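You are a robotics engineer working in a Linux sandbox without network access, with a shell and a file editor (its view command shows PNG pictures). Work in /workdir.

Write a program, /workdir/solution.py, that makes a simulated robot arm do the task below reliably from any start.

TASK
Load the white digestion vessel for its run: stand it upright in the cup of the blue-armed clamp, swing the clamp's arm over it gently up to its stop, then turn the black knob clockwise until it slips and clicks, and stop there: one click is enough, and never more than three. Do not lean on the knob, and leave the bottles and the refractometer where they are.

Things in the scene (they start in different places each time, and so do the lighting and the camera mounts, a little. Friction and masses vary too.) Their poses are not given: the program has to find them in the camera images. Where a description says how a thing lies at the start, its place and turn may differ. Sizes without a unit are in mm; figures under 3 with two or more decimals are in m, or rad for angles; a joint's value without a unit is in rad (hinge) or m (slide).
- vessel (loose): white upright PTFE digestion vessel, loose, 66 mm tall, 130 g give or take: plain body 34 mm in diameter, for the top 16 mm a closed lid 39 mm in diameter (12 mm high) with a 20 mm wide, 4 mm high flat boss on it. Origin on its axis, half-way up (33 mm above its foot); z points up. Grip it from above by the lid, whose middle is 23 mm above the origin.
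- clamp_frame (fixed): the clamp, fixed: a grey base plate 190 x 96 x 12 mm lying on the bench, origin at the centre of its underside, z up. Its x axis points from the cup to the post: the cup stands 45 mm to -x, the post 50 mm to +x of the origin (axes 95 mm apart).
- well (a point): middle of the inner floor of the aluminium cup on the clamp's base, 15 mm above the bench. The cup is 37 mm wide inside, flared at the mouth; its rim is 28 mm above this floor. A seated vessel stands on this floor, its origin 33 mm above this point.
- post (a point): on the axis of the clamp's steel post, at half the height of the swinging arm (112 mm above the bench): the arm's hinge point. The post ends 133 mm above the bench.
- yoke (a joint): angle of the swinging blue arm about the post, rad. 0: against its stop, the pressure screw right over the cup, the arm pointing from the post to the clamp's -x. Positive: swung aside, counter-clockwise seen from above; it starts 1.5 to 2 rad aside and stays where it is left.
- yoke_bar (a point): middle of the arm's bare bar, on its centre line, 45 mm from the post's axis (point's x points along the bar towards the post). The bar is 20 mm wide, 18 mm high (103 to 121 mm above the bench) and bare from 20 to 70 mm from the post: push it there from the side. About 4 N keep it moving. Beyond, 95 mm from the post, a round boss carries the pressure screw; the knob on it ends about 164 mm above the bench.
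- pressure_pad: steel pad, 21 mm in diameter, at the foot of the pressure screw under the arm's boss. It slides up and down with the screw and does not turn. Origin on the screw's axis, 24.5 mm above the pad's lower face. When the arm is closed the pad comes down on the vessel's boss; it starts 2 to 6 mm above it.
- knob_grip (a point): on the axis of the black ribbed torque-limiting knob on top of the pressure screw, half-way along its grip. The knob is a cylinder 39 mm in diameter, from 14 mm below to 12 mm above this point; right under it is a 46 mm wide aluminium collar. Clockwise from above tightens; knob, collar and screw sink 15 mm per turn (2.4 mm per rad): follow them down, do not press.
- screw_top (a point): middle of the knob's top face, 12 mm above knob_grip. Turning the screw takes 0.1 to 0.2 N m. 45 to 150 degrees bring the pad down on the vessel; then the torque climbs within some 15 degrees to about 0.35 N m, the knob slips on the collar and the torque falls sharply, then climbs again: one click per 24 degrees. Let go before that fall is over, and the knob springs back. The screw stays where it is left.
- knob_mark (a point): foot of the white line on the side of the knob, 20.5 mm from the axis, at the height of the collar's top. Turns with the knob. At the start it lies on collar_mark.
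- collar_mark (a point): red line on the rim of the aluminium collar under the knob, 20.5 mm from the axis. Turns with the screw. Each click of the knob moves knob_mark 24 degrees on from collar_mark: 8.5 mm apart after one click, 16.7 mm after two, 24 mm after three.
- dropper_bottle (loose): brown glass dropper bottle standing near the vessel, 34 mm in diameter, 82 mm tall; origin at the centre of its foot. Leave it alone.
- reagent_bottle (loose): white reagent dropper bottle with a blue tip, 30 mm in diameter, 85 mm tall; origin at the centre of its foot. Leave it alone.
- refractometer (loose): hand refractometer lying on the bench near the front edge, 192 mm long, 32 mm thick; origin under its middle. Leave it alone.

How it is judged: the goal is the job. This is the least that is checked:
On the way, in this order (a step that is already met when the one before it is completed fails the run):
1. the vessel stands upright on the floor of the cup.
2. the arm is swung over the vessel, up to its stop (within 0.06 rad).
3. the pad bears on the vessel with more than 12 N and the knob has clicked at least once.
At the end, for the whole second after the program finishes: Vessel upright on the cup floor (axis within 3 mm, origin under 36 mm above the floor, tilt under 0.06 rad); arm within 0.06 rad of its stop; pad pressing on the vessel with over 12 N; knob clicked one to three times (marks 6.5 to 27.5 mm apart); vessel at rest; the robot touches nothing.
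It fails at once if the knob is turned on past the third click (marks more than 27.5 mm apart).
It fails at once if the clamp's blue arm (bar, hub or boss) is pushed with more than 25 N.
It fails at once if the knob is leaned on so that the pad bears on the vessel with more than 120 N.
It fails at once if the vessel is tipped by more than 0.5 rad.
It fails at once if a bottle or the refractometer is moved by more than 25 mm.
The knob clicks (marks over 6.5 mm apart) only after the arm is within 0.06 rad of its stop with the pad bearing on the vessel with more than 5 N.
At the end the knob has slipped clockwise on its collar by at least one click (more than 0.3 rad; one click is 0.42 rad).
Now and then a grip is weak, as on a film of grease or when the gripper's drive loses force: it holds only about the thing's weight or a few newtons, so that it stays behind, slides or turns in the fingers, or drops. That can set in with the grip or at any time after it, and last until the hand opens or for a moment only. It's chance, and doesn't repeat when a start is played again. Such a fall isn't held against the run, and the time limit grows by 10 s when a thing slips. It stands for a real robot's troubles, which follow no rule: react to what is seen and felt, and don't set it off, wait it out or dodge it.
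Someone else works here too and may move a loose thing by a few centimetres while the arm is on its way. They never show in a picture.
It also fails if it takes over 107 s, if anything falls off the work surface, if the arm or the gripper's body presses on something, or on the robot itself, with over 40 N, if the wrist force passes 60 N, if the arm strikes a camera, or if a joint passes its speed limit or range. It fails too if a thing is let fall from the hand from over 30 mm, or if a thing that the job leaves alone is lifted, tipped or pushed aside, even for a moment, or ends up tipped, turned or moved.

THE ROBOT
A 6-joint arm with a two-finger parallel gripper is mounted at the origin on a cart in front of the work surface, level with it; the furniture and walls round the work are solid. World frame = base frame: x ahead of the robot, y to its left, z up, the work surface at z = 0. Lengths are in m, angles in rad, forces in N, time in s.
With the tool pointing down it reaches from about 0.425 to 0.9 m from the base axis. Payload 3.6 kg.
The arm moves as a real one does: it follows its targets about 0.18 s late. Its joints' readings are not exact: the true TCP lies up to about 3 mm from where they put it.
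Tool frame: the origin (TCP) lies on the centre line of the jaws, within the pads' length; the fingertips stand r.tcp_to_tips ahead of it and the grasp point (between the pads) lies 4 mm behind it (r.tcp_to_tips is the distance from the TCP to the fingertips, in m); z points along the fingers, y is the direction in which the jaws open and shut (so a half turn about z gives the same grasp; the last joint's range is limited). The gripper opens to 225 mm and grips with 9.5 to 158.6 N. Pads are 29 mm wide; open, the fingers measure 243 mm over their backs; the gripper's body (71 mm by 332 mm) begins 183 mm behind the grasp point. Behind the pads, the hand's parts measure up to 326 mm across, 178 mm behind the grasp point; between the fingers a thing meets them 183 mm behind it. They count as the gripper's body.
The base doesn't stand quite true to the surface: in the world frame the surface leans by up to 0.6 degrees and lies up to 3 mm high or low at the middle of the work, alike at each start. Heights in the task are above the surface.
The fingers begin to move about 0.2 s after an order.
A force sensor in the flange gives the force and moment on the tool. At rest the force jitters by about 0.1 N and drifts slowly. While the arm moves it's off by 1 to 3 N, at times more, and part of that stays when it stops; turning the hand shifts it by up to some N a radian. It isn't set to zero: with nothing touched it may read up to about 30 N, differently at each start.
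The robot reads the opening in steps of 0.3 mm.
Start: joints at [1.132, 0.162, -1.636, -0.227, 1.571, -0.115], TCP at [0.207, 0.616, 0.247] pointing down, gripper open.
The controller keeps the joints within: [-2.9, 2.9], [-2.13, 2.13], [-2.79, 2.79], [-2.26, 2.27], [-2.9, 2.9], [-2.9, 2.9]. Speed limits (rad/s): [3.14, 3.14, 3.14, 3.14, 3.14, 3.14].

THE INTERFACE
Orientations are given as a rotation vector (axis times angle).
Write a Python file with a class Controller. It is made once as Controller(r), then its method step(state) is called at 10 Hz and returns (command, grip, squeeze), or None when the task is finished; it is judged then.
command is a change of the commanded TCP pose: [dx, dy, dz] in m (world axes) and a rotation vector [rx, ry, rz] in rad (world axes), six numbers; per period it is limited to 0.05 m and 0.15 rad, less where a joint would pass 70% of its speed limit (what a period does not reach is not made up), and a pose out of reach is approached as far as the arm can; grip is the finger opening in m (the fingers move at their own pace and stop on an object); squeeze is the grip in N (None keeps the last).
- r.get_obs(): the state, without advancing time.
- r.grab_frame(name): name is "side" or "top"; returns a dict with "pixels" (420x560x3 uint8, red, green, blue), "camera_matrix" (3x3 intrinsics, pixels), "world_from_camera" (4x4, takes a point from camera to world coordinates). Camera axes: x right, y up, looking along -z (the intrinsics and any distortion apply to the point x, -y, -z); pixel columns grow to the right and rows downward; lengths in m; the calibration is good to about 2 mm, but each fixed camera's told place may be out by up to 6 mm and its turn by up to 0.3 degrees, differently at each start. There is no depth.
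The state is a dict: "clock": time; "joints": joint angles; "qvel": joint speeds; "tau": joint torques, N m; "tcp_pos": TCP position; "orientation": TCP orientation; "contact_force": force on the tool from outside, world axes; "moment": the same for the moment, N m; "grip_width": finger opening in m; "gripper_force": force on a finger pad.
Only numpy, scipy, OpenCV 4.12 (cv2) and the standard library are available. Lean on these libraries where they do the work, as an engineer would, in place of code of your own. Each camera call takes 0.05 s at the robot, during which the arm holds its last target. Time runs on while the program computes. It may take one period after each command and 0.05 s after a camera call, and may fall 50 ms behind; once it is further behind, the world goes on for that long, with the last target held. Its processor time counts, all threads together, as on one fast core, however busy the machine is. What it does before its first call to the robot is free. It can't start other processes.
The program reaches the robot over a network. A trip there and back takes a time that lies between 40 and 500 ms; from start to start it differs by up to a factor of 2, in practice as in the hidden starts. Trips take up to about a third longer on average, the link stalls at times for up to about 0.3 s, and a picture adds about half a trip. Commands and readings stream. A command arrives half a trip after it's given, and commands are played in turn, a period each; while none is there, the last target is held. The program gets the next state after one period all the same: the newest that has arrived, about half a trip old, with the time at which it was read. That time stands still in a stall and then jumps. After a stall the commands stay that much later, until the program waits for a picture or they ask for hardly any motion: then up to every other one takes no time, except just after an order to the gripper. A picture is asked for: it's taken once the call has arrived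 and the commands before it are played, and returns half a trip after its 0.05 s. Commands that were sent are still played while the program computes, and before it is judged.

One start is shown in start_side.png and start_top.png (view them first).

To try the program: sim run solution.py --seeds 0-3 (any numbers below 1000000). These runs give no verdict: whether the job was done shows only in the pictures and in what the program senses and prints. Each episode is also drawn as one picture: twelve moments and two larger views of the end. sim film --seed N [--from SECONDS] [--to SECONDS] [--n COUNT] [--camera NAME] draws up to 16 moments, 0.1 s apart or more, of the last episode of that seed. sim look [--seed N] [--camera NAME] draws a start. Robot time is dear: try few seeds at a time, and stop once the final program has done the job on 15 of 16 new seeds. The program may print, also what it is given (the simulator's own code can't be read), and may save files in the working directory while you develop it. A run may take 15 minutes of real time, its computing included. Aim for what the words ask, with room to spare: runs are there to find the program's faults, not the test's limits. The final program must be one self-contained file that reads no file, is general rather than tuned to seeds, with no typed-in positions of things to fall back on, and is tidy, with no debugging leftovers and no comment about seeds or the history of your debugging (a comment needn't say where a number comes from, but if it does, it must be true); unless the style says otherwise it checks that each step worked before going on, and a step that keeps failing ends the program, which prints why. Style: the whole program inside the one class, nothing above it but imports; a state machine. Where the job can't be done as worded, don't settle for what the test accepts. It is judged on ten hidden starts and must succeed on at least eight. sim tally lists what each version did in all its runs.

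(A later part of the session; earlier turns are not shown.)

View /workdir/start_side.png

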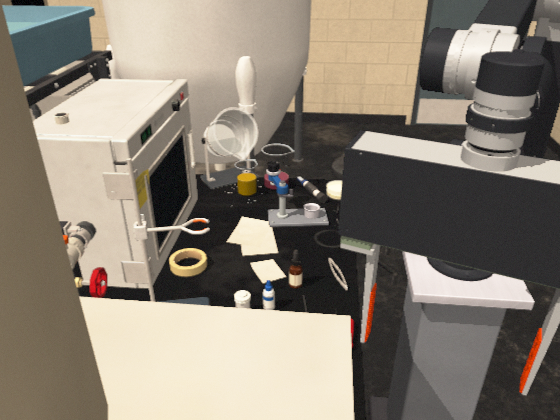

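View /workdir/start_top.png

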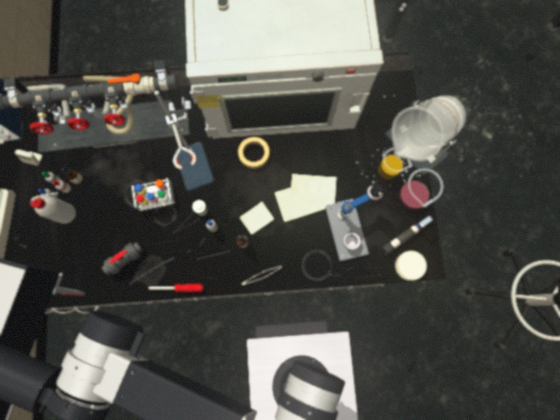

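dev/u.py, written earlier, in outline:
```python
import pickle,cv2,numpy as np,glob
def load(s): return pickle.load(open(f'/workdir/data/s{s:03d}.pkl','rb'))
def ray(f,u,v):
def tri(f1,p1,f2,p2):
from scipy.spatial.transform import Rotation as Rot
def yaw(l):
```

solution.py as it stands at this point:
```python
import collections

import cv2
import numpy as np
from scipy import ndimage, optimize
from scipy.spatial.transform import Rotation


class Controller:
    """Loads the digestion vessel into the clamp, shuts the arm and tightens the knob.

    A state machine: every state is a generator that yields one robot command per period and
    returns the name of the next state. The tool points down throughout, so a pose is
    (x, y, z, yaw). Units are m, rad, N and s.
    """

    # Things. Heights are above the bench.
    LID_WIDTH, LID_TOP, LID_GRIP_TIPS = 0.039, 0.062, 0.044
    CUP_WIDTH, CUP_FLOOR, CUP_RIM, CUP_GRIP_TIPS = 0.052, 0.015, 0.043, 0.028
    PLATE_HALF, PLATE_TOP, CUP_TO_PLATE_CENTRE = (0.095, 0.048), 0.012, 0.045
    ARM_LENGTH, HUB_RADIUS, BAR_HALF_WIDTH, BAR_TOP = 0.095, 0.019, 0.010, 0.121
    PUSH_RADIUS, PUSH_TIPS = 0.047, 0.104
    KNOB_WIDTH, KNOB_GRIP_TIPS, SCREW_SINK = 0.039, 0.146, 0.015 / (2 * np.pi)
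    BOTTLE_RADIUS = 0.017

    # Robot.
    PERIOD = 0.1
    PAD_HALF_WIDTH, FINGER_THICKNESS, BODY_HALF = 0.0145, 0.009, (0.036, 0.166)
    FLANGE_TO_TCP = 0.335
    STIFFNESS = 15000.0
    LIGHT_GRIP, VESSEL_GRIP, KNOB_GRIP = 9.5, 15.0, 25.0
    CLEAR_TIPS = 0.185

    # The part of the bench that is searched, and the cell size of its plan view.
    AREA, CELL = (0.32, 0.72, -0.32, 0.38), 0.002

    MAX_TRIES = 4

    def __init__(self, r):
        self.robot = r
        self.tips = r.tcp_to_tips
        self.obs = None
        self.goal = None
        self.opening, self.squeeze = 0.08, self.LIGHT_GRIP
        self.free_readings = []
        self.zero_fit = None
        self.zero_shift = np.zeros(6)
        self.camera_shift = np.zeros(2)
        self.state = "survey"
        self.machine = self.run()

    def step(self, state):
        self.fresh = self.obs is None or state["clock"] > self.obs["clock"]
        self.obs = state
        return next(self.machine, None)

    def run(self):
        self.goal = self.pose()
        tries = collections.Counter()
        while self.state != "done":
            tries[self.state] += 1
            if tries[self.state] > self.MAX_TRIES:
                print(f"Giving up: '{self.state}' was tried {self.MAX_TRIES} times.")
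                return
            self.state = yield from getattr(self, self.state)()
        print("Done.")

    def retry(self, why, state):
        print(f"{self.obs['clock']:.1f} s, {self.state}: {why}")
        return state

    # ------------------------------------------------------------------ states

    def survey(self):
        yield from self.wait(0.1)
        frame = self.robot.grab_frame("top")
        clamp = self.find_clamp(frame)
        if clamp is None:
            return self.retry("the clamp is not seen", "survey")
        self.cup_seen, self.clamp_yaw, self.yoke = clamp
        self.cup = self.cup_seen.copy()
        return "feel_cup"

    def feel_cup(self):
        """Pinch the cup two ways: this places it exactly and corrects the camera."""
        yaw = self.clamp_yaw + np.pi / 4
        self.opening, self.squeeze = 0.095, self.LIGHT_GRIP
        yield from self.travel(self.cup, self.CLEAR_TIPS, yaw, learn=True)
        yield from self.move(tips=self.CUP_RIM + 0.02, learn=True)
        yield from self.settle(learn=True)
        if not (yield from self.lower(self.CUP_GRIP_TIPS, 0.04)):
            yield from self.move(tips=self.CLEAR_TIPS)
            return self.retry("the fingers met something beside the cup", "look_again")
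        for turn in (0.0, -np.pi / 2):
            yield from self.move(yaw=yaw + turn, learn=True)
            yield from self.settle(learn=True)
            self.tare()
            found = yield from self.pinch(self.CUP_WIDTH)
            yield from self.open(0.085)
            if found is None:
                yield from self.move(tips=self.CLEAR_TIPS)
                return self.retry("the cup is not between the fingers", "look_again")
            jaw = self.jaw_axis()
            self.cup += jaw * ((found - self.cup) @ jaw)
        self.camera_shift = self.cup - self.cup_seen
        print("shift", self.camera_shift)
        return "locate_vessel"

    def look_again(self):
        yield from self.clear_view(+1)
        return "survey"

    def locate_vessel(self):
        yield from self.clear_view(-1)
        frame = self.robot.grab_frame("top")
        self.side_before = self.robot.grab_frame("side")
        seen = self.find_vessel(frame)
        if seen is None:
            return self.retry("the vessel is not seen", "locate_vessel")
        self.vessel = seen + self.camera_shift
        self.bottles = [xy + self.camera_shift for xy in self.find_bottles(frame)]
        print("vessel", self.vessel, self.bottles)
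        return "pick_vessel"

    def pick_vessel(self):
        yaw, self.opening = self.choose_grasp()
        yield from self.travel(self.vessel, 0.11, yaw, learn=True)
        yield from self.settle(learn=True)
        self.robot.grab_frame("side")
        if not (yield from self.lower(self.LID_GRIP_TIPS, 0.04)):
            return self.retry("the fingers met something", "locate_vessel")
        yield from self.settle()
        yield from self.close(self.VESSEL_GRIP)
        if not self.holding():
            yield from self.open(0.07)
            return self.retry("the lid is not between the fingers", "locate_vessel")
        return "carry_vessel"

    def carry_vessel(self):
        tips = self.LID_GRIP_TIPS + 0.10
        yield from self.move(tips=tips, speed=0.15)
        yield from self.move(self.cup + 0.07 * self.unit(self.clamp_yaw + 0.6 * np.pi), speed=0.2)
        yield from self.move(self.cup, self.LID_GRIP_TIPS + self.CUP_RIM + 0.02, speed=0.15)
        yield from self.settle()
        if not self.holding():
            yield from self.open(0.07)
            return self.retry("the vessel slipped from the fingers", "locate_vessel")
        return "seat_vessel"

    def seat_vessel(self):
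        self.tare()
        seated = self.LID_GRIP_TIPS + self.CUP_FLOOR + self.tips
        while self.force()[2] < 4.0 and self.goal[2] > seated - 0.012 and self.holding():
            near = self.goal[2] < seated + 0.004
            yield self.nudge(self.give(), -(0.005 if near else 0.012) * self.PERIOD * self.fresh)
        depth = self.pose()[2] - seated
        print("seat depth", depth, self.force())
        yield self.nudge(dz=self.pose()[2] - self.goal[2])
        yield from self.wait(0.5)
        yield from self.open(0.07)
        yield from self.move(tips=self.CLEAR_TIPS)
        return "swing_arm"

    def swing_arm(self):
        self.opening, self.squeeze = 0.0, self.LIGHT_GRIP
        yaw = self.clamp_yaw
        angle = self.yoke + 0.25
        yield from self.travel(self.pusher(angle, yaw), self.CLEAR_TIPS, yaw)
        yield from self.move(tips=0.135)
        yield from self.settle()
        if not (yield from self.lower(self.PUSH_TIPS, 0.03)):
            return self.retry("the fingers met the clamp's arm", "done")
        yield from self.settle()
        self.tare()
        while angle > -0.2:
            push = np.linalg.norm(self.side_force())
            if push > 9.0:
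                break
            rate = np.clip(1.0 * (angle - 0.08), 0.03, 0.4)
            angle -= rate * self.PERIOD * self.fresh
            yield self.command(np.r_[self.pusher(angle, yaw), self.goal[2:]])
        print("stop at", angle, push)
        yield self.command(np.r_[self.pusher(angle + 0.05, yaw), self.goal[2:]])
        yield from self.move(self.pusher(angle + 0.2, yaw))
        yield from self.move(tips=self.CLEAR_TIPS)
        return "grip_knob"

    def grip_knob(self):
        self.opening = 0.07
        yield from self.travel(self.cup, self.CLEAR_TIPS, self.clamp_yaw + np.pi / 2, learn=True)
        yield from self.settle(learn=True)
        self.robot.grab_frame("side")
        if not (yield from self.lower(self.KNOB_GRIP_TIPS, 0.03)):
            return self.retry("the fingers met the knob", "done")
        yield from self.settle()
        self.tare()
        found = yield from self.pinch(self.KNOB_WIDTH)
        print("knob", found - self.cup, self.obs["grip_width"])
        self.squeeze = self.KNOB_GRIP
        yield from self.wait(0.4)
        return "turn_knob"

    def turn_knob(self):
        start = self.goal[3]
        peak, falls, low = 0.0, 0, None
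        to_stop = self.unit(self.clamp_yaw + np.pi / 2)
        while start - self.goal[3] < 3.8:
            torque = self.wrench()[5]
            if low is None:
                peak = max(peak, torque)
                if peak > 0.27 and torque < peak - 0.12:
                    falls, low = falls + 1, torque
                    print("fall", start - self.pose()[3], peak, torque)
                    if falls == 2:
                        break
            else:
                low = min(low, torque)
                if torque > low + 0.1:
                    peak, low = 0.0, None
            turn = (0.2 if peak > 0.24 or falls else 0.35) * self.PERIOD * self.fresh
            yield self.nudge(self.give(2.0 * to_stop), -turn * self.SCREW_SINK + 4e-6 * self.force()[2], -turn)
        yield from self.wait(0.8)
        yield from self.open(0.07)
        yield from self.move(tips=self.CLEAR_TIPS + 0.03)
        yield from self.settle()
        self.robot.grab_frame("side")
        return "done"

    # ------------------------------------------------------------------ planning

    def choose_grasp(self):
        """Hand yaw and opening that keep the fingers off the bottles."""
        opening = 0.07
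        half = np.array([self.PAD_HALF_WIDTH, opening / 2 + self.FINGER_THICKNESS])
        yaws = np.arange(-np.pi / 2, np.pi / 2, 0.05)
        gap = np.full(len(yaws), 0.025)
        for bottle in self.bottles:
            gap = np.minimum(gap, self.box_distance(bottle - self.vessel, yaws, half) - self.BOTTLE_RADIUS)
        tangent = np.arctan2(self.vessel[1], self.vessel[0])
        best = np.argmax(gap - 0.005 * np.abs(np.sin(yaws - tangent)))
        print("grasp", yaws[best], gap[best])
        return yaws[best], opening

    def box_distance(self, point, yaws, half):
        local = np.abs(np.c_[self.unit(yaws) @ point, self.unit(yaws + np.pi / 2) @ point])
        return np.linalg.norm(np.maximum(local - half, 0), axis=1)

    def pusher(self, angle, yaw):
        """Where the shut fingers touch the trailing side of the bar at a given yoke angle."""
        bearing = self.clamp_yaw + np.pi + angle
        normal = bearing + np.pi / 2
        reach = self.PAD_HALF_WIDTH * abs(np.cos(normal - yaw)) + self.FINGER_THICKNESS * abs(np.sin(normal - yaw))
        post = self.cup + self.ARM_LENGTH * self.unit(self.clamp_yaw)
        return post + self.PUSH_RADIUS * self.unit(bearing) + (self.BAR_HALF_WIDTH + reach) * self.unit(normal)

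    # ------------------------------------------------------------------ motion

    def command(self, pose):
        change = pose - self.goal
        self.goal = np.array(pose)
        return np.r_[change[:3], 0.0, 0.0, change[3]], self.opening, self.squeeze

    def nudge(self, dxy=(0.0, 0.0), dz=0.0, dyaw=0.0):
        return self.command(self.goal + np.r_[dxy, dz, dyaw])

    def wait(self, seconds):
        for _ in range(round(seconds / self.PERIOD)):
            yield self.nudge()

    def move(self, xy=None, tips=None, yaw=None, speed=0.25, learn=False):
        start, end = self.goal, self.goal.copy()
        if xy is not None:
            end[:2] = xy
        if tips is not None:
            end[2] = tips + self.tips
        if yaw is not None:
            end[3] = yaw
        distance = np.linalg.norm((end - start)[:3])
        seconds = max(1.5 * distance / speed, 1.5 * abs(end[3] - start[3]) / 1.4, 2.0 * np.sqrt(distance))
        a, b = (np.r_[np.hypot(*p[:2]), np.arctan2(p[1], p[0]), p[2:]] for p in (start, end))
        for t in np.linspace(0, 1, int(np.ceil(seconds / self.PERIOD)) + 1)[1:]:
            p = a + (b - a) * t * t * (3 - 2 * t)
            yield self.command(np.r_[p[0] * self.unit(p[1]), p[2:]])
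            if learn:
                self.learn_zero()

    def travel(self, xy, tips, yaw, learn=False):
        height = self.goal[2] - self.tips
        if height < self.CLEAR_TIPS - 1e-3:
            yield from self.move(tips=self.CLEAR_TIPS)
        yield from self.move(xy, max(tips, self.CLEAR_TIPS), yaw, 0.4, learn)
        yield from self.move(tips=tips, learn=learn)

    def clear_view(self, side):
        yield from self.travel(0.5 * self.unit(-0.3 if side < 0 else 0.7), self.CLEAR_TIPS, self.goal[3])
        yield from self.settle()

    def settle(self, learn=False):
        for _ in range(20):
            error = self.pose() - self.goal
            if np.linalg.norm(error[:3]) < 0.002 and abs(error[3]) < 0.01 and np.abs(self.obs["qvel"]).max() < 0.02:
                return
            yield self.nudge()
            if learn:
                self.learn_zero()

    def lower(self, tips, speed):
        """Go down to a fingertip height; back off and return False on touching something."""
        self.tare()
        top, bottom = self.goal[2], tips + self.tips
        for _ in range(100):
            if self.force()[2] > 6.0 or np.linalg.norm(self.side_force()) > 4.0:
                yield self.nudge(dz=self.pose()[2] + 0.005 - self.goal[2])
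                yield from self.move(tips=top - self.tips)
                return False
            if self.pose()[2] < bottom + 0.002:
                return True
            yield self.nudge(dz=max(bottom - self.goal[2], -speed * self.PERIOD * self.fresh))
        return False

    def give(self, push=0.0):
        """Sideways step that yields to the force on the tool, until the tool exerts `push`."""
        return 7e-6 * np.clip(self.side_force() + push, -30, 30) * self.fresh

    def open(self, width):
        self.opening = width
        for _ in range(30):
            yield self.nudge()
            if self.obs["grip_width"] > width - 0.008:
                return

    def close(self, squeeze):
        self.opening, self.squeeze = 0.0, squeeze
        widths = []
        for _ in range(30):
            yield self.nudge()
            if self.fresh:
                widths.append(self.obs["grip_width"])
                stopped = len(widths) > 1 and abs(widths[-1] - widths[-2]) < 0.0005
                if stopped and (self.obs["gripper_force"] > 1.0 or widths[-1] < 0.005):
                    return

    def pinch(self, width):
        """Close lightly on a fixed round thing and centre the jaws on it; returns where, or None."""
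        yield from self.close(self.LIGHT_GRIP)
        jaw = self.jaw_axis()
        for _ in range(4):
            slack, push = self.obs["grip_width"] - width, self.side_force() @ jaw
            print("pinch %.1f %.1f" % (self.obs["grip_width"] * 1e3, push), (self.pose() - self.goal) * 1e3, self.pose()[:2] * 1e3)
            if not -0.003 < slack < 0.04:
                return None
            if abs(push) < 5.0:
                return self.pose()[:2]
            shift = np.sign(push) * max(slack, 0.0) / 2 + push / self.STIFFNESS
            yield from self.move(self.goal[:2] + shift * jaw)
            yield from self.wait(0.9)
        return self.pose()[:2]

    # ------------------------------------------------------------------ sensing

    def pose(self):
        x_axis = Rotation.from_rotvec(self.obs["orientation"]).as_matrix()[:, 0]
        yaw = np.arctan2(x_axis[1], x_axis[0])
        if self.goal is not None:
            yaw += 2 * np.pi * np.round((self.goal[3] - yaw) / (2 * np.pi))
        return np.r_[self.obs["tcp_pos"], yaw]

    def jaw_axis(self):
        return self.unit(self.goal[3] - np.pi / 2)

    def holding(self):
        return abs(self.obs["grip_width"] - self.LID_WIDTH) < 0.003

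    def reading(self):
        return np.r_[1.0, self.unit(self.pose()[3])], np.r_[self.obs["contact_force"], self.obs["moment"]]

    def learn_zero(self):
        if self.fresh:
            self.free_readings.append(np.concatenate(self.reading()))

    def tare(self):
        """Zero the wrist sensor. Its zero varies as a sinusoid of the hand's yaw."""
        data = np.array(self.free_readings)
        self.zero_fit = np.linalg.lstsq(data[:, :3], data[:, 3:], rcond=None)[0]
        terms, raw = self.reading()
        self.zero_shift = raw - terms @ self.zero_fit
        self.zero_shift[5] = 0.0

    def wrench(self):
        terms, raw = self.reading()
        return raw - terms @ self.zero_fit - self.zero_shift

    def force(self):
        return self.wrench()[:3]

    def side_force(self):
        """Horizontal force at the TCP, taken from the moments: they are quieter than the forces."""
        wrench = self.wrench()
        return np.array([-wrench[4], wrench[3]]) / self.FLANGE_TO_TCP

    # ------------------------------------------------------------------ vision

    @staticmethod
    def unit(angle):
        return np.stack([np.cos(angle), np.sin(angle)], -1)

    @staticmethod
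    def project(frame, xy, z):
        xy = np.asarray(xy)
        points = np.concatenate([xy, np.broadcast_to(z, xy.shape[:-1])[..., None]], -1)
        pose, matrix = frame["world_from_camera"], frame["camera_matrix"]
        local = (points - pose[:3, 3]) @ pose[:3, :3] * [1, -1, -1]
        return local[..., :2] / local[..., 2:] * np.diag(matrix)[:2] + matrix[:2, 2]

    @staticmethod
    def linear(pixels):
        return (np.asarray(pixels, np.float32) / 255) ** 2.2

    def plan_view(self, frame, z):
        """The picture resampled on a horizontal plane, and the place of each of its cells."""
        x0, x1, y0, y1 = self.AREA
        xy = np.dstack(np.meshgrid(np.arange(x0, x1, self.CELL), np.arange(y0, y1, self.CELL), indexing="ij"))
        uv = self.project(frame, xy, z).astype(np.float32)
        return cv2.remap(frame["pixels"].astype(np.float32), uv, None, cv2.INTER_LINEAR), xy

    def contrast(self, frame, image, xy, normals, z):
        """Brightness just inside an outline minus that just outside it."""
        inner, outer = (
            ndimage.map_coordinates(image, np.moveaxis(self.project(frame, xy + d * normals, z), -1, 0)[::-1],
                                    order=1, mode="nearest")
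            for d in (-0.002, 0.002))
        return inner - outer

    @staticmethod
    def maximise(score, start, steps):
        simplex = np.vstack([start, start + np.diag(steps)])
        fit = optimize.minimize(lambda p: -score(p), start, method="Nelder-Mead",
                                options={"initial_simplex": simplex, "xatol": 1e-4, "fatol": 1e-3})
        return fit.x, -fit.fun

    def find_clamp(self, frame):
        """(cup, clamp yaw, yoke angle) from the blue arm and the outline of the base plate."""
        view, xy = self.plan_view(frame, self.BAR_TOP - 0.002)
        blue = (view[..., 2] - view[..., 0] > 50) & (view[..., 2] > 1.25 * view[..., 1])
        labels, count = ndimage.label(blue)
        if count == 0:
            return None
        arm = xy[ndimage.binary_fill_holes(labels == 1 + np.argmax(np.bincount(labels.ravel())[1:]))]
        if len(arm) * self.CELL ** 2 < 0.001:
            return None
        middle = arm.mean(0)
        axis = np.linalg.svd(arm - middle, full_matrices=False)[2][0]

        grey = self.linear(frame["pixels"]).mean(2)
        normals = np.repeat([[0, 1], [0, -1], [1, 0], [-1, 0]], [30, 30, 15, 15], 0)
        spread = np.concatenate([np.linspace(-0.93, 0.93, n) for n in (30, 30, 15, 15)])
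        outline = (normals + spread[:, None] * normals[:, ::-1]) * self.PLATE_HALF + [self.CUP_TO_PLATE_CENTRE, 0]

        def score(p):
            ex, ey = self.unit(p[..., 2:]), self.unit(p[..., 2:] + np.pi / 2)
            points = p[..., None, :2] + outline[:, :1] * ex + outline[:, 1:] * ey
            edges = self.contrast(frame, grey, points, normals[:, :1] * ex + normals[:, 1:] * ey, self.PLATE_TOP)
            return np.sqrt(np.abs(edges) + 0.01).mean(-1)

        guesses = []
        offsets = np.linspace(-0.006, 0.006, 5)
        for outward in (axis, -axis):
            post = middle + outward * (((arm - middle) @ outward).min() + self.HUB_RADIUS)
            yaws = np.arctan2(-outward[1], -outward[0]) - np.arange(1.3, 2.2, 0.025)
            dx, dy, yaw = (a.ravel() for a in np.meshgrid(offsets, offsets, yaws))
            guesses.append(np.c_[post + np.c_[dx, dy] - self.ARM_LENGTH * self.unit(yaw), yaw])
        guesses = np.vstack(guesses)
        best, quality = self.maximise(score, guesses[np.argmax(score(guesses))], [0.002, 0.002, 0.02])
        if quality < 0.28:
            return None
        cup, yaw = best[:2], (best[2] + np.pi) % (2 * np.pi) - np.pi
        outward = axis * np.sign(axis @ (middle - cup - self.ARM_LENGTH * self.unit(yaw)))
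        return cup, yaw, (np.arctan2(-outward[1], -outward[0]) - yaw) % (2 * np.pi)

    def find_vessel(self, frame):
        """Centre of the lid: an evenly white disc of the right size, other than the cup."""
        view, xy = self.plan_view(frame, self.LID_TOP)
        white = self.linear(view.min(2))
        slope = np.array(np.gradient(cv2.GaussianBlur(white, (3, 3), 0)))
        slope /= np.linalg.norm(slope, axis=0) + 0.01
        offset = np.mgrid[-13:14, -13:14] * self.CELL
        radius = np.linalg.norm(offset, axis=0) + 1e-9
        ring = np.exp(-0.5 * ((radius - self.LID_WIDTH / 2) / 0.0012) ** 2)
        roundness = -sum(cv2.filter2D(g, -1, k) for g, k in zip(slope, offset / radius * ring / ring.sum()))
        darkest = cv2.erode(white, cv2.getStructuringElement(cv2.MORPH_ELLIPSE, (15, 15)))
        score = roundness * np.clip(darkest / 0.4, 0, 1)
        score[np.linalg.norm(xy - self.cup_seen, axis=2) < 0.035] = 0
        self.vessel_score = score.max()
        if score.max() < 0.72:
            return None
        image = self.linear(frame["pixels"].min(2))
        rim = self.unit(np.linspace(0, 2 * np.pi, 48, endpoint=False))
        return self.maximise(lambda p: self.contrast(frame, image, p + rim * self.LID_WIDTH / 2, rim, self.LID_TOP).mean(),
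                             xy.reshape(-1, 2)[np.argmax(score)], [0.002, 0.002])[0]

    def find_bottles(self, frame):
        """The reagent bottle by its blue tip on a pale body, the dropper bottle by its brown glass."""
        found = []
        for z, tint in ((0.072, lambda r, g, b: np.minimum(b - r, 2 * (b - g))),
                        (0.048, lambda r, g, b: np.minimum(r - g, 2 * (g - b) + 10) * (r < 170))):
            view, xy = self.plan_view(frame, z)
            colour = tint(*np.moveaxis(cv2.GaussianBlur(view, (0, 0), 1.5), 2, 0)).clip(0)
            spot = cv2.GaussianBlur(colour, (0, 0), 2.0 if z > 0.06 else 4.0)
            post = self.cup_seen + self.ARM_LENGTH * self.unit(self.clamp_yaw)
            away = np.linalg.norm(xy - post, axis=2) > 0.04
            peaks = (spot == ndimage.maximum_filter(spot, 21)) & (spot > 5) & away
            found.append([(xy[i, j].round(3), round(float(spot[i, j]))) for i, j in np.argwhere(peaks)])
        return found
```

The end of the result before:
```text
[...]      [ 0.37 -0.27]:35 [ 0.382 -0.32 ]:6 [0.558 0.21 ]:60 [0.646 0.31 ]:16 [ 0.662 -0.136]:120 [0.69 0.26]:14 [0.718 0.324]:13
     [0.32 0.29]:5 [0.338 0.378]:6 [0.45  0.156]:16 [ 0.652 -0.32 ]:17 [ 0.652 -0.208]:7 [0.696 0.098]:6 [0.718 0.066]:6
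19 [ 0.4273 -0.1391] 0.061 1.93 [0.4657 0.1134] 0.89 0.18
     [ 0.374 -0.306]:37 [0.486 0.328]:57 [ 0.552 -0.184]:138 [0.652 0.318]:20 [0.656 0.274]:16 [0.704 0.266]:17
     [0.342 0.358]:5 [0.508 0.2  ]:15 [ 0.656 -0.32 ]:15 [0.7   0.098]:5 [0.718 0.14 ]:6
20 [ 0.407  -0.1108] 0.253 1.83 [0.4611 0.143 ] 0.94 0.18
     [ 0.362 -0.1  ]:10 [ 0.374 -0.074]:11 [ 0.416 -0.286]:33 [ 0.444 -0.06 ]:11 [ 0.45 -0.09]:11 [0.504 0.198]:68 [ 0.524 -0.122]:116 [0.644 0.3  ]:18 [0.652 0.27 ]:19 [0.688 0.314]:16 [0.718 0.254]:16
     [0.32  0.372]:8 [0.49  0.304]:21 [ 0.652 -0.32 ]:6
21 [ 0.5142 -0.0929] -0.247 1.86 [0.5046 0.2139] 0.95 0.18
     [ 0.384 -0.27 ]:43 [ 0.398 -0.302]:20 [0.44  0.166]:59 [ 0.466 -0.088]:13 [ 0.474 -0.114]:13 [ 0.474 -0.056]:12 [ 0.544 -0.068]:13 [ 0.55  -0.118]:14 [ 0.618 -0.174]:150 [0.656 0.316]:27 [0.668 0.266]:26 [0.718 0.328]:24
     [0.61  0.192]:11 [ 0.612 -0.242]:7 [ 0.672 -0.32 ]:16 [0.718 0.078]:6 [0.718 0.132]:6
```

```bash
cd /workdir; python3 - <<'E'
s=open('solution.py').read()
i=s.index("    def find_bottles")
s=s[:i]+'''    def find_bottles(self, frame):
        """Places of blue tips and of brown glass. A look-alike only counts as one more obstacle."""
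        found = []
        for z, blur, least, tint in (
                (0.072, 2.0, 38.0, lambda r, g, b: np.minimum(b - r, 2 * (b - g))),
                (0.048, 4.0, 7.5, lambda r, g, b: np.minimum(r - g, 2 * (g - b) + 10) * (r < 170))):
            view, xy = self.plan_view(frame, z)
            colour = tint(*np.moveaxis(cv2.GaussianBlur(view, (0, 0), 1.5), 2, 0)).clip(0)
            spot = cv2.GaussianBlur(colour, (0, 0), blur)
            found.extend(xy[(spot == ndimage.maximum_filter(spot, 21)) & (spot > least)])
        return found
'''
open('solution.py','w').write(s)
E
cat > dev/wrap.py <<'E'

import pickle
Base=Controller
class Rec:
    def __init__(s,r,c): s.r=r;s.c=c;s.tcp_to_tips=r.tcp_to_tips
    def get_obs(s): return s.r.get_obs()
    def grab_frame(s,n):
        f=s.r.grab_frame(n); s.c._frames.append((s.c.state,n,s.c.obs['clock'],f)); return f
class Controller(Base):
    def __init__(s,r):
        s._log=[];s._frames=[];s._last=None
        np.set_printoptions(precision=4,suppress=True)
        super().__init__(Rec(r,s))
    def step(s,st):
        try: c=super().step(st)
        except Exception:
            s._dump(); raise
        w=s.wrench() if s.zero_fit is not None else np.zeros(6)
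        s._log.append(dict(st,tag=s.state,goal=s.goal.copy(),pose=s.pose(),w=w,opening=s.opening,squeeze=s.squeeze))
        if s.state!=s._last: print('[%.1f] %s'%(st['clock'],s.state)); s._last=s.state
        if c is None or len(s._log)%150==0: s._dump(c is None)
        return c
    def _dump(s,end=True):
        n='%08d'%(abs(s._frames[0][3]['world_from_camera'][0,3])*1e8)
        if end or not hasattr(s,'_n'): print('ID',n); s._n=n
        pickle.dump((s._log,s._frames),open(f'/workdir/data/r{n}.pkl','wb'))
E
cat > dev/go.sh <<'E'
#!/bin/bash
cd /workdir; cat solution.py dev/wrap.py $2 > dev/logged.py; sim run dev/logged.py --seeds $1 > o.txt
python3 - <<'P'
import re,os
t=open('o.txt').read()
for b in re.split(r'(?m)^(?=seed \d+: )',t):
    m=re.match(r'seed (\d+)',b);n=re.search(r'ID (\d+)',b)
    if m and n and os.path.exists(f'data/r{n[1]}.pkl'): os.rename(f'data/r{n[1]}.pkl',f'data/L{m[1]}.pkl')
P
grep -v "ID \|drawn" o.txt
E
chmod +x dev/go.sh
cat > dev/pl.py <<'E'
import sys;sys.path.insert(0,'/workdir/dev')
from u import *
tags=sys.argv[2].split(',');cols=[]
for s in sys.argv[1].split(','):
  log,fr=pickle.load(open(f'data/L{s}.pkl','rb'))
  for tag in tags:
    L=[l for l in log if l['tag'].startswith(tuple(tag.split('+')))]
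    t=np.array([l['clock'] for l in L]);w=np.array([l['w'] for l in L]);P=np.array([l['pose'] for l in L]);G=np.array([l['goal'] for l in L])
    W=640
    cols.append(np.vstack([plot([(t,-w[:,4]/.335),(t,w[:,3]/.335),(t,w[:,2])],W,title=f'{s} {tag} F xyz'),plot([(t,w[:,5])],W,title='Mz'),
      plot([(t,(P-G)[:,i].clip(-.008,.008)*1e3) for i in range(3)],W,title='pose-goal'),plot([(t,[l['grip_width']*1e3 for l in L]),(t,[l['gripper_force'] for l in L])],W,title='width,force'),
      plot([(t,P[:,2]*1e3),(t,P[:,3]*57.3)],W,title='z,yaw')]))
cv2.imwrite('v.png',np.hstack(cols))
E
dev/go.sh 0-1; python3 dev/pl.py 0 seat,swing,grip_k+turn
```

View /workdir/v.png

```text
seed 0: stopped at 45.60 s: the program stopped with an error, or used up its computing time (45.6 s, 0.05 s of it while the program computed)
  peaks (forces smoothed over 0.04 s; joint_speed as a share of its limit): {'wrist_N': 27.34, 'joint_speed': 0.43}
  printed:
    Traceback (most recent call last):
      File "/workdir/dev/logged.py", line 526, in step
        try: c=super().step(st)
               ~~~~~~~~~~~~^^^^
      File "/workdir/dev/logged.py", line 55, in step
        return next(self.machine, None)
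      File "/workdir/dev/logged.py", line 65, in run
        self.state = yield from getattr(self, self.state)()
                     ^^^^^^^^^^^^^^^^^^^^^^^^^^^^^^^^^^^^^^
      File "/workdir/dev/logged.py", line 198, in grip_knob
        print("knob", found - self.cup, self.obs["grip_width"])
                      ~~~~~~^~~~~~~~~~
    TypeError: unsupported operand type(s) for -: 'NoneType' and 'float'
    [0.0] survey
    [0.0] feel_cup
    pinch 56.5 -21.0 [-0.8695  1.1323 -0.1854 -0.3454] [452.7264  37.2476]
    pinch 52.9 -12.0 [ 0.3854  0.0144 -1.2077 -0.4351] [451.1427  38.4259]
    pinch 52.6 0.8 [ 1.2067 -0.5632 -1.2533  0.7561] [450.9893  38.6367]
    pinch 54.0 20.5 [-1.7908 -2.7873 -0.564  -0.0511] [447.9918  36.4126]
    pinch 52.6 9.0 [-1.1611 -1.2712 -0.078   0.0354] [447.1267  36.0807]
    pinch 52.6 -4.6 [-0.8426 -0.7228  0.0471 -0.9406] [446.8678  35.9154]
    shift [-0.0056 -0.0011]
    [14.7] locate_vessel
    vessel [0.405  0.2636] [array([0.5444, 0.2129]), array([0.5564, 0.0149]), array([0.4244, 0.1689]), array([ 0.5344, -0.1371])]
    grasp 0.5792036732051056 0.025
    [17.1] pick_vessel
    [23.6] carry_vessel
    [27.4] seat_vessel
    seat depth 0.0009337281182537349 [-1.4917 -0.2132  6.6688]
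    [34.8] swing_arm
    stop at 1.4927327261543226 9.115834209405426
    [40.0] grip_knob
    pinch 0.6 -0.0 [ 0.1294  0.0443  0.5201 -0.097 ] [448.1579  35.0209]
seed 1: ran (55.57 s, 0.15 s of it while the program computed)
  peaks (forces smoothed over 0.04 s; joint_speed as a share of its limit): {'wrist_N': 33.55, 'joint_speed': 0.43}
  printed:
    [0.0] survey
    [0.0] feel_cup
    pinch 63.2 18.3 [ 0.8344 -0.277   0.8198 -0.3655] [557.784  -41.9448]
    pinch 52.6 7.5 [-0.4293  0.3125  0.3688 -0.6278] [562.4836 -44.6125]
    pinch 52.6 -5.0 [-0.9468  0.6777  0.112  -0.5803] [562.6791 -44.6367]
    pinch 52.6 -5.1 [-0.3518  0.3611  0.1243 -0.6226] [562.7041 -44.642 ]
    pinch 59.8 19.9 [-1.0955 -2.6612 -0.2093 -1.1004] [561.3863 -47.3507]
    pinch 52.6 13.6 [ 0.632  -1.7168 -0.1804 -8.0531] [560.6022 -51.0046]
    pinch 52.6 7.8 [ 1.0176 -0.675  -0.0995 -7.8969] [560.4025 -51.0344]
    pinch 52.6 4.5 [ 1.3694  0.0371 -0.0692 -7.7752] [560.3524 -51.0581]
    shift [ 0.0025 -0.0089]
    [18.6] locate_vessel
    vessel [0.5698 0.201 ] [array([0.5365, 0.2751]), array([0.4385, 0.1171]), array([ 0.5265, -0.1309]), array([0.7205, 0.0991])]
    grasp -0.32079632679489545 0.025
    [20.9] pick_vessel
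    27.2 s, pick_vessel: the fingers met something
    [27.2] locate_vessel
    vessel [0.5698 0.201 ] [array([0.5365, 0.2751]), array([ 0.7065, -0.0809]), array([0.4405, 0.1171]), array([ 0.5105, -0.1369]), array([0.7205, 0.0991])]
    grasp -0.32079632679489545 0.025
    [29.9] pick_vessel
    36.1 s, pick_vessel: the fingers met something
    [36.1] locate_vessel
    vessel [0.5697 0.2011] [array([0.5365, 0.2751]), array([ 0.7065, -0.0809]), array([0.4405, 0.1171]), array([ 0.5125, -0.1389]), array([0.7205, 0.0991])]
    grasp -0.32079632679489545 0.025
    [38.7] pick_vessel
    45.2 s, pick_vessel: the fingers met something
    [45.2] locate_vessel
    vessel [0.5698 0.201 ] [array([0.5365, 0.2751]), array([ 0.7065, -0.0809]), array([0.4405, 0.1151]), array([ 0.5125, -0.1389]), array([0.7205, 0.0991])]
    grasp -0.32079632679489545 0.025
    [47.8] pick_vessel
    54.0 s, pick_vessel: the fingers met something
    Giving up: 'locate_vessel' was tried 4 times.
    [54.0] locate_vessel
2 run
```

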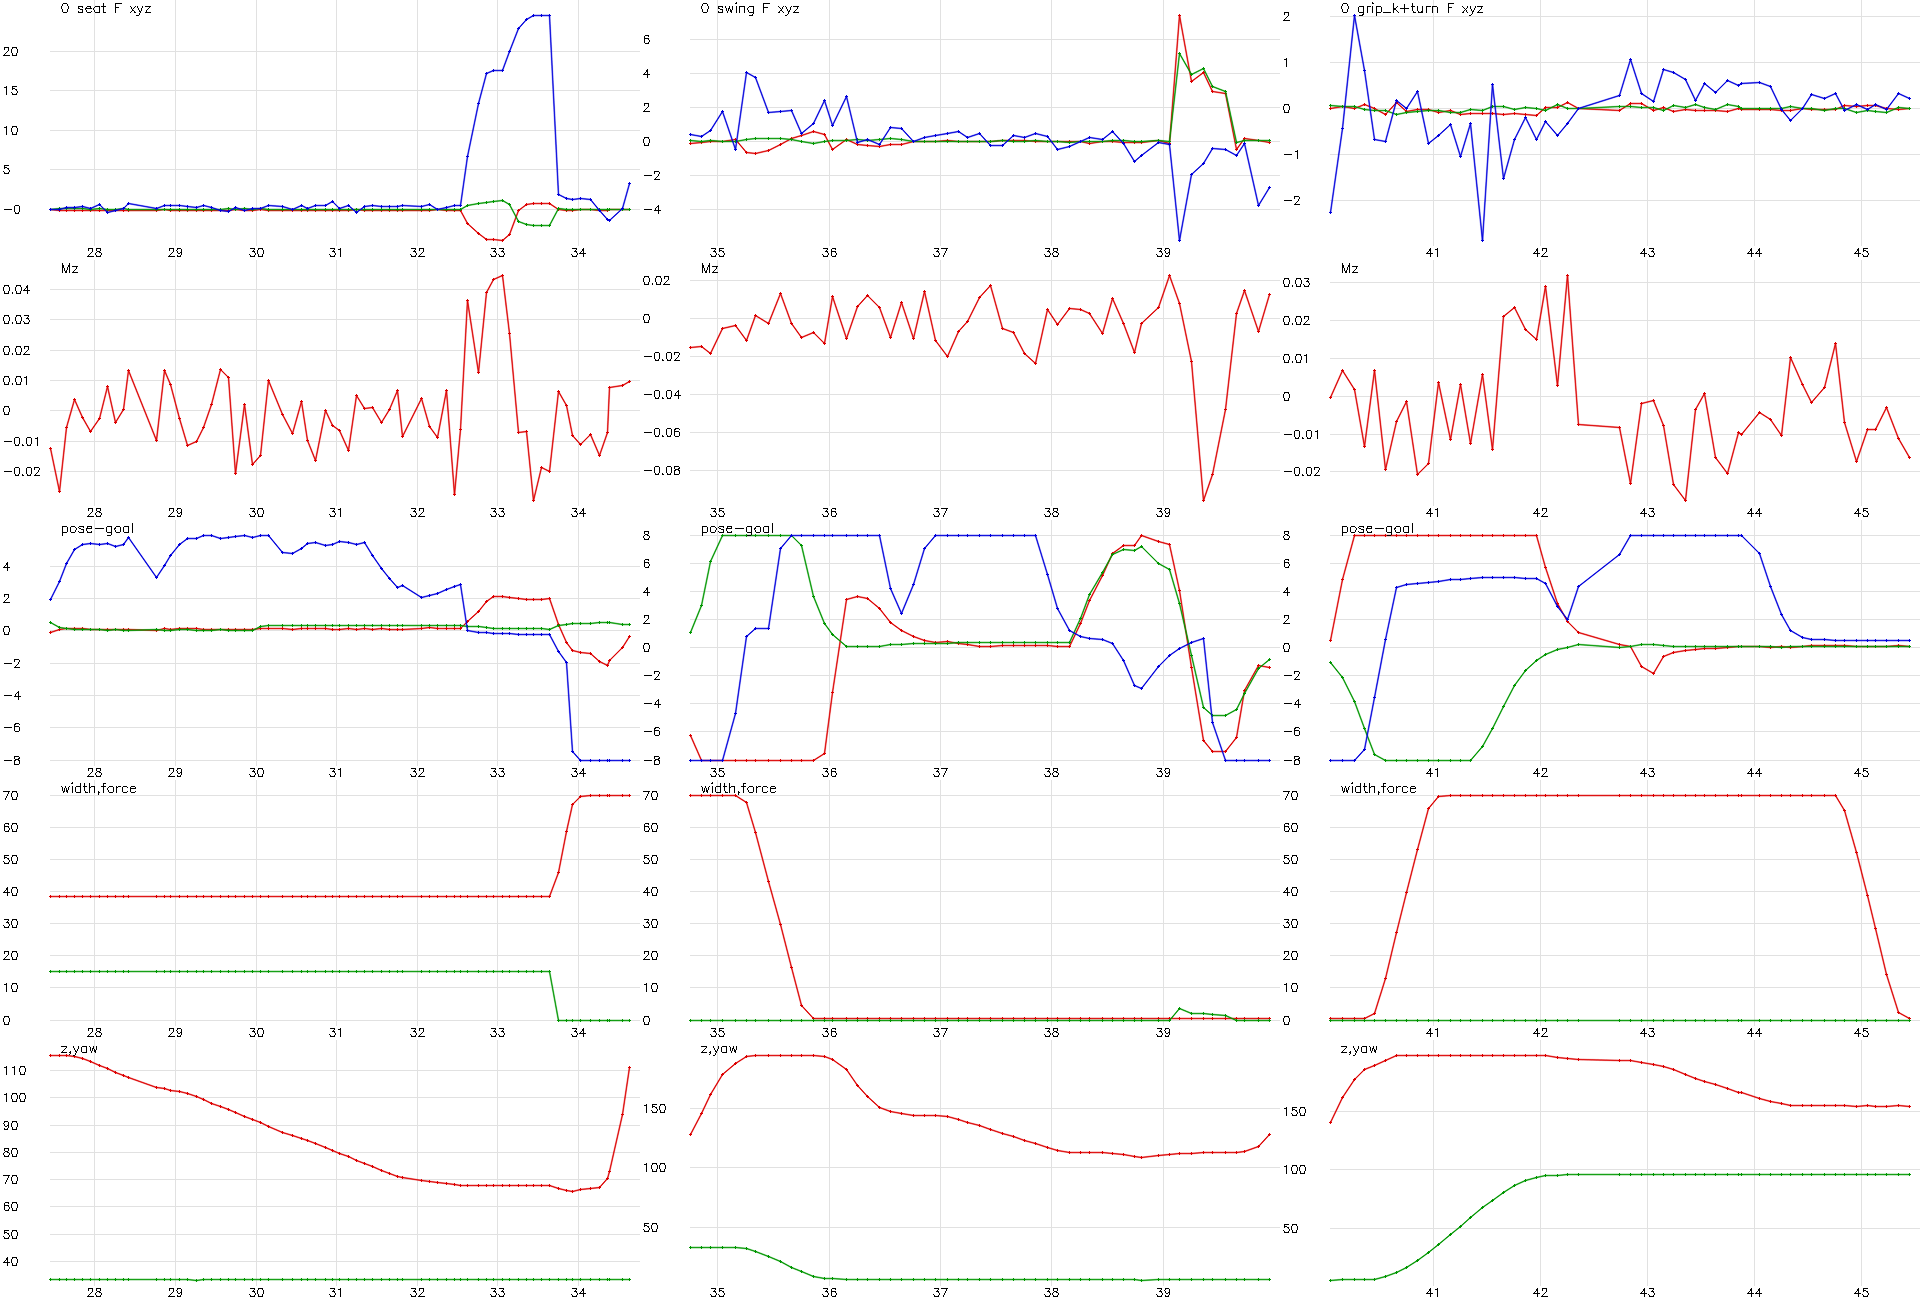

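```bash
cd /workdir; python3 - <<'E'
import sys;sys.path.insert(0,'dev')
from u import *
log,fr=pickle.load(open('data/L1.pkl','rb'))
for l in log:
    if 24.5<l['clock']<27: print('%.2f'%l['clock'],l['pose'],l['w'].round(2))
E
sim film --seed 1 --from 25 --to 26.5 --n 4
```

```text
24.73 [ 0.5699  0.2014  0.1186 -0.3207] [-0.01  0.41 -0.37 -0.01 -0.    0.  ]
24.85 [ 0.5699  0.2014  0.1185 -0.3208] [ 0.05  0.1  -0.25 -0.   -0.01  0.01]
24.94 [ 0.57    0.2015  0.118  -0.3208] [-0.01  0.34  0.08 -0.    0.    0.02]
25.03 [ 0.57    0.2015  0.1158 -0.3207] [ 0.11  0.08 -0.16 -0.01 -0.01  0.01]
25.14 [ 0.5699  0.2014  0.1119 -0.3208] [ 0.5   0.21  0.33  0.   -0.01  0.01]
25.24 [ 0.5698  0.2014  0.108  -0.3208] [-0.4  -0.21  0.12 -0.01  0.01 -0.01]
25.34 [ 0.5698  0.2014  0.104  -0.3208] [-0.37  0.14 -0.43 -0.02 -0.    0.  ]
25.45 [ 0.5699  0.2014  0.0997 -0.3208] [-0.38 -0.28 -0.43 -0.01  0.03  0.  ]
25.54 [ 0.5699  0.2015  0.0961 -0.3207] [-0.24 -0.29 -1.25 -0.02  0.01  0.02]
25.64 [ 0.5699  0.2014  0.0921 -0.3208] [-0.14 -0.28 -0.29 -0.01  0.    0.01]
25.74 [ 0.5699  0.2014  0.0881 -0.3208] [-0.15 -0.51 -0.7  -0.03  0.02 -0.  ]
25.83 [ 0.5699  0.2014  0.0845 -0.3208] [ 0.07  0.19  0.34 -0.01  0.01  0.  ]
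25.91 [ 0.5699  0.2014  0.0814 -0.3208] [-0.01  0.44 -0.52 -0.02  0.01  0.01]
26.02 [ 0.5699  0.2014  0.0768 -0.3208] [-0.04  0.14 -0.33 -0.    0.01  0.02]
26.13 [ 0.5699  0.2014  0.0725 -0.3208] [-0.72 -0.24 -0.72 -0.02  0.01  0.01]
26.23 [ 0.5699  0.2014  0.0685 -0.3208] [ 0.35 -0.14 -0.63 -0.    0.03  0.01]
26.32 [ 0.5699  0.2014  0.0648 -0.3208] [ 0.39  0.38 -0.37 -0.02  0.01 -0.  ]
26.45 [ 0.5699  0.2014  0.0598 -0.3208] [-0.66  0.16 -0.71 -0.03  0.01  0.01]
26.52 [ 0.5698  0.2014  0.0569 -0.3208] [-1.39 -0.76  0.12  0.1   0.02  0.07]
26.65 [ 0.5714  0.2022  0.0557 -0.3201] [-21.3   -2.68  22.84   1.82   1.56   1.83]
26.73 [ 0.5719  0.2025  0.0555 -0.3198] [-22.37  -2.83  24.51   1.99   1.58   1.91]
26.80 [ 0.5721  0.2026  0.0555 -0.3197] [-22.37  -2.94  24.87   2.02   1.54   1.93]
26.94 [ 0.5722  0.2026  0.0554 -0.3197] [-19.74  -1.5   23.16   2.06   1.27   1.76]
picture: /workdir/pics/part_0_1.png
```

```bash
cd /workdir; cat > dev/t3.py <<'E'
import sys,time;sys.path.insert(0,'dev');sys.path.insert(0,'.')
from u import *
from solution import Controller
from scipy import ndimage
class R: tcp_to_tips=.008
p=Controller(R);p.AREA=(.32,.8,-.32,.42);ims=[]
for s in range(22):
    d=load(s);m=[];vs=[]
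    for k in('top','side'):
        v,xy=p.plan_view(d[k][0],.25);r,g,b=np.moveaxis(cv2.GaussianBlur(v,(0,0),1),2,0)
        o=np.minimum(r-g,(r-b)/1.5);vs.append(v[140:220,260:350]);m.append(ndimage.maximum_filter(o,11))
    o=np.minimum(*m);lab,n=ndimage.label(o>15)
    print(s,*['%s:%d/%d'%(xy[lab==i].mean(0).round(3),m[0][lab==i].max(),m[1][lab==i].max()) for i in range(1,n+1)])
    ims.append(np.vstack(vs))
cv2.imwrite('v.png',cv2.resize(np.vstack([np.hstack(ims[:11]),np.hstack(ims[11:])]),None,fx=2,fy=2)[...,::-1])
E
python3 dev/t3.py
```

View /workdir/v.png

```text
0 [0.624 0.38 ]:130/27 [0.658 0.306]:46/99 [0.67  0.271]:46/99
1 [0.619 0.378]:135/31 [0.622 0.079]:20/21 [0.655 0.306]:56/47 [0.665 0.273]:52/104
2 [0.63 0.38]:120/25 [0.632 0.079]:18/31 [0.66  0.309]:47/90 [0.676 0.273]:52/103
3 [0.623 0.368]:131/25 [0.659 0.299]:47/53 [0.67  0.263]:47/92
4 [0.62  0.375]:106/24 [0.655 0.307]:44/48 [0.666 0.267]:43/93
5 [0.418 0.132]:27/15 [0.551 0.405]:130/16 [0.619 0.382]:58/17 [0.626 0.377]:27/20 [0.628 0.374]:16/16 [0.657 0.303]:44/42 [0.669 0.265]:41/95
6 [0.621 0.373]:115/27 [0.652 0.302]:48/42 [0.67  0.267]:37/100
7 [0.623 0.377]:124/22 [0.659 0.306]:45/42 [0.671 0.269]:42/87
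8 [0.622 0.371]:116/30 [0.657 0.295]:41/39 [0.668 0.264]:41/96
9 [0.627 0.379]:119/26 [0.632 0.069]:15/22 [0.663 0.309]:50/88 [0.675 0.274]:40/88
10 [0.624 0.383]:67/21 [0.627 0.077]:21/39 [0.658 0.309]:49/69 [0.671 0.269]:47/98
11 [0.624 0.08 ]:19/34 [0.668 0.267]:47/103 [0.66  0.302]:48/35
12 [0.626 0.376]:100/21 [0.66  0.307]:46/54 [0.67 0.27]:40/89
13 [0.626 0.373]:131/25 [0.659 0.303]:50/44 [0.672 0.268]:40/93
14 [0.627 0.087]:22/40 [0.622 0.386]:17/16 [0.624 0.382]:17/16 [0.658 0.308]:55/46 [0.668 0.274]:51/100
15 [0.624 0.379]:45/22 [0.655 0.309]:50/45 [0.67  0.271]:43/98
16 [0.623 0.374]:45/17 [0.66 0.3 ]:45/46 [0.668 0.263]:43/97
17 [0.541 0.365]:26/16 [ 0.609 -0.252]:38/15 [0.617 0.371]:131/35 [0.62  0.077]:24/26 [ 0.637 -0.283]:42/16 [0.626 0.06 ]:17/15 [0.653 0.301]:47/59 [0.665 0.269]:42/110 [0.686 0.042]:18/16
18 [0.62  0.376]:132/28 [0.654 0.307]:52/49 [0.671 0.272]:49/99
19 [0.624 0.382]:121/25 [0.626 0.086]:19/18 [0.631 0.069]:17/20 [0.634 0.063]:16/20 [0.636 0.06 ]:16/15 [0.664 0.31 ]:45/43 [0.673 0.274]:43/100
20 [0.625 0.37 ]:131/24 [0.628 0.071]:19/18 [0.661 0.3  ]:51/44 [0.671 0.264]:44/86
21 [0.627 0.385]:126/23 [0.658 0.312]:48/39 [0.672 0.273]:37/89
[ WARN:0@1.880] global loadsave.cpp:1063 imwrite_ Unsupported depth image for selected encoder is fallbacked to CV_8U.
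```

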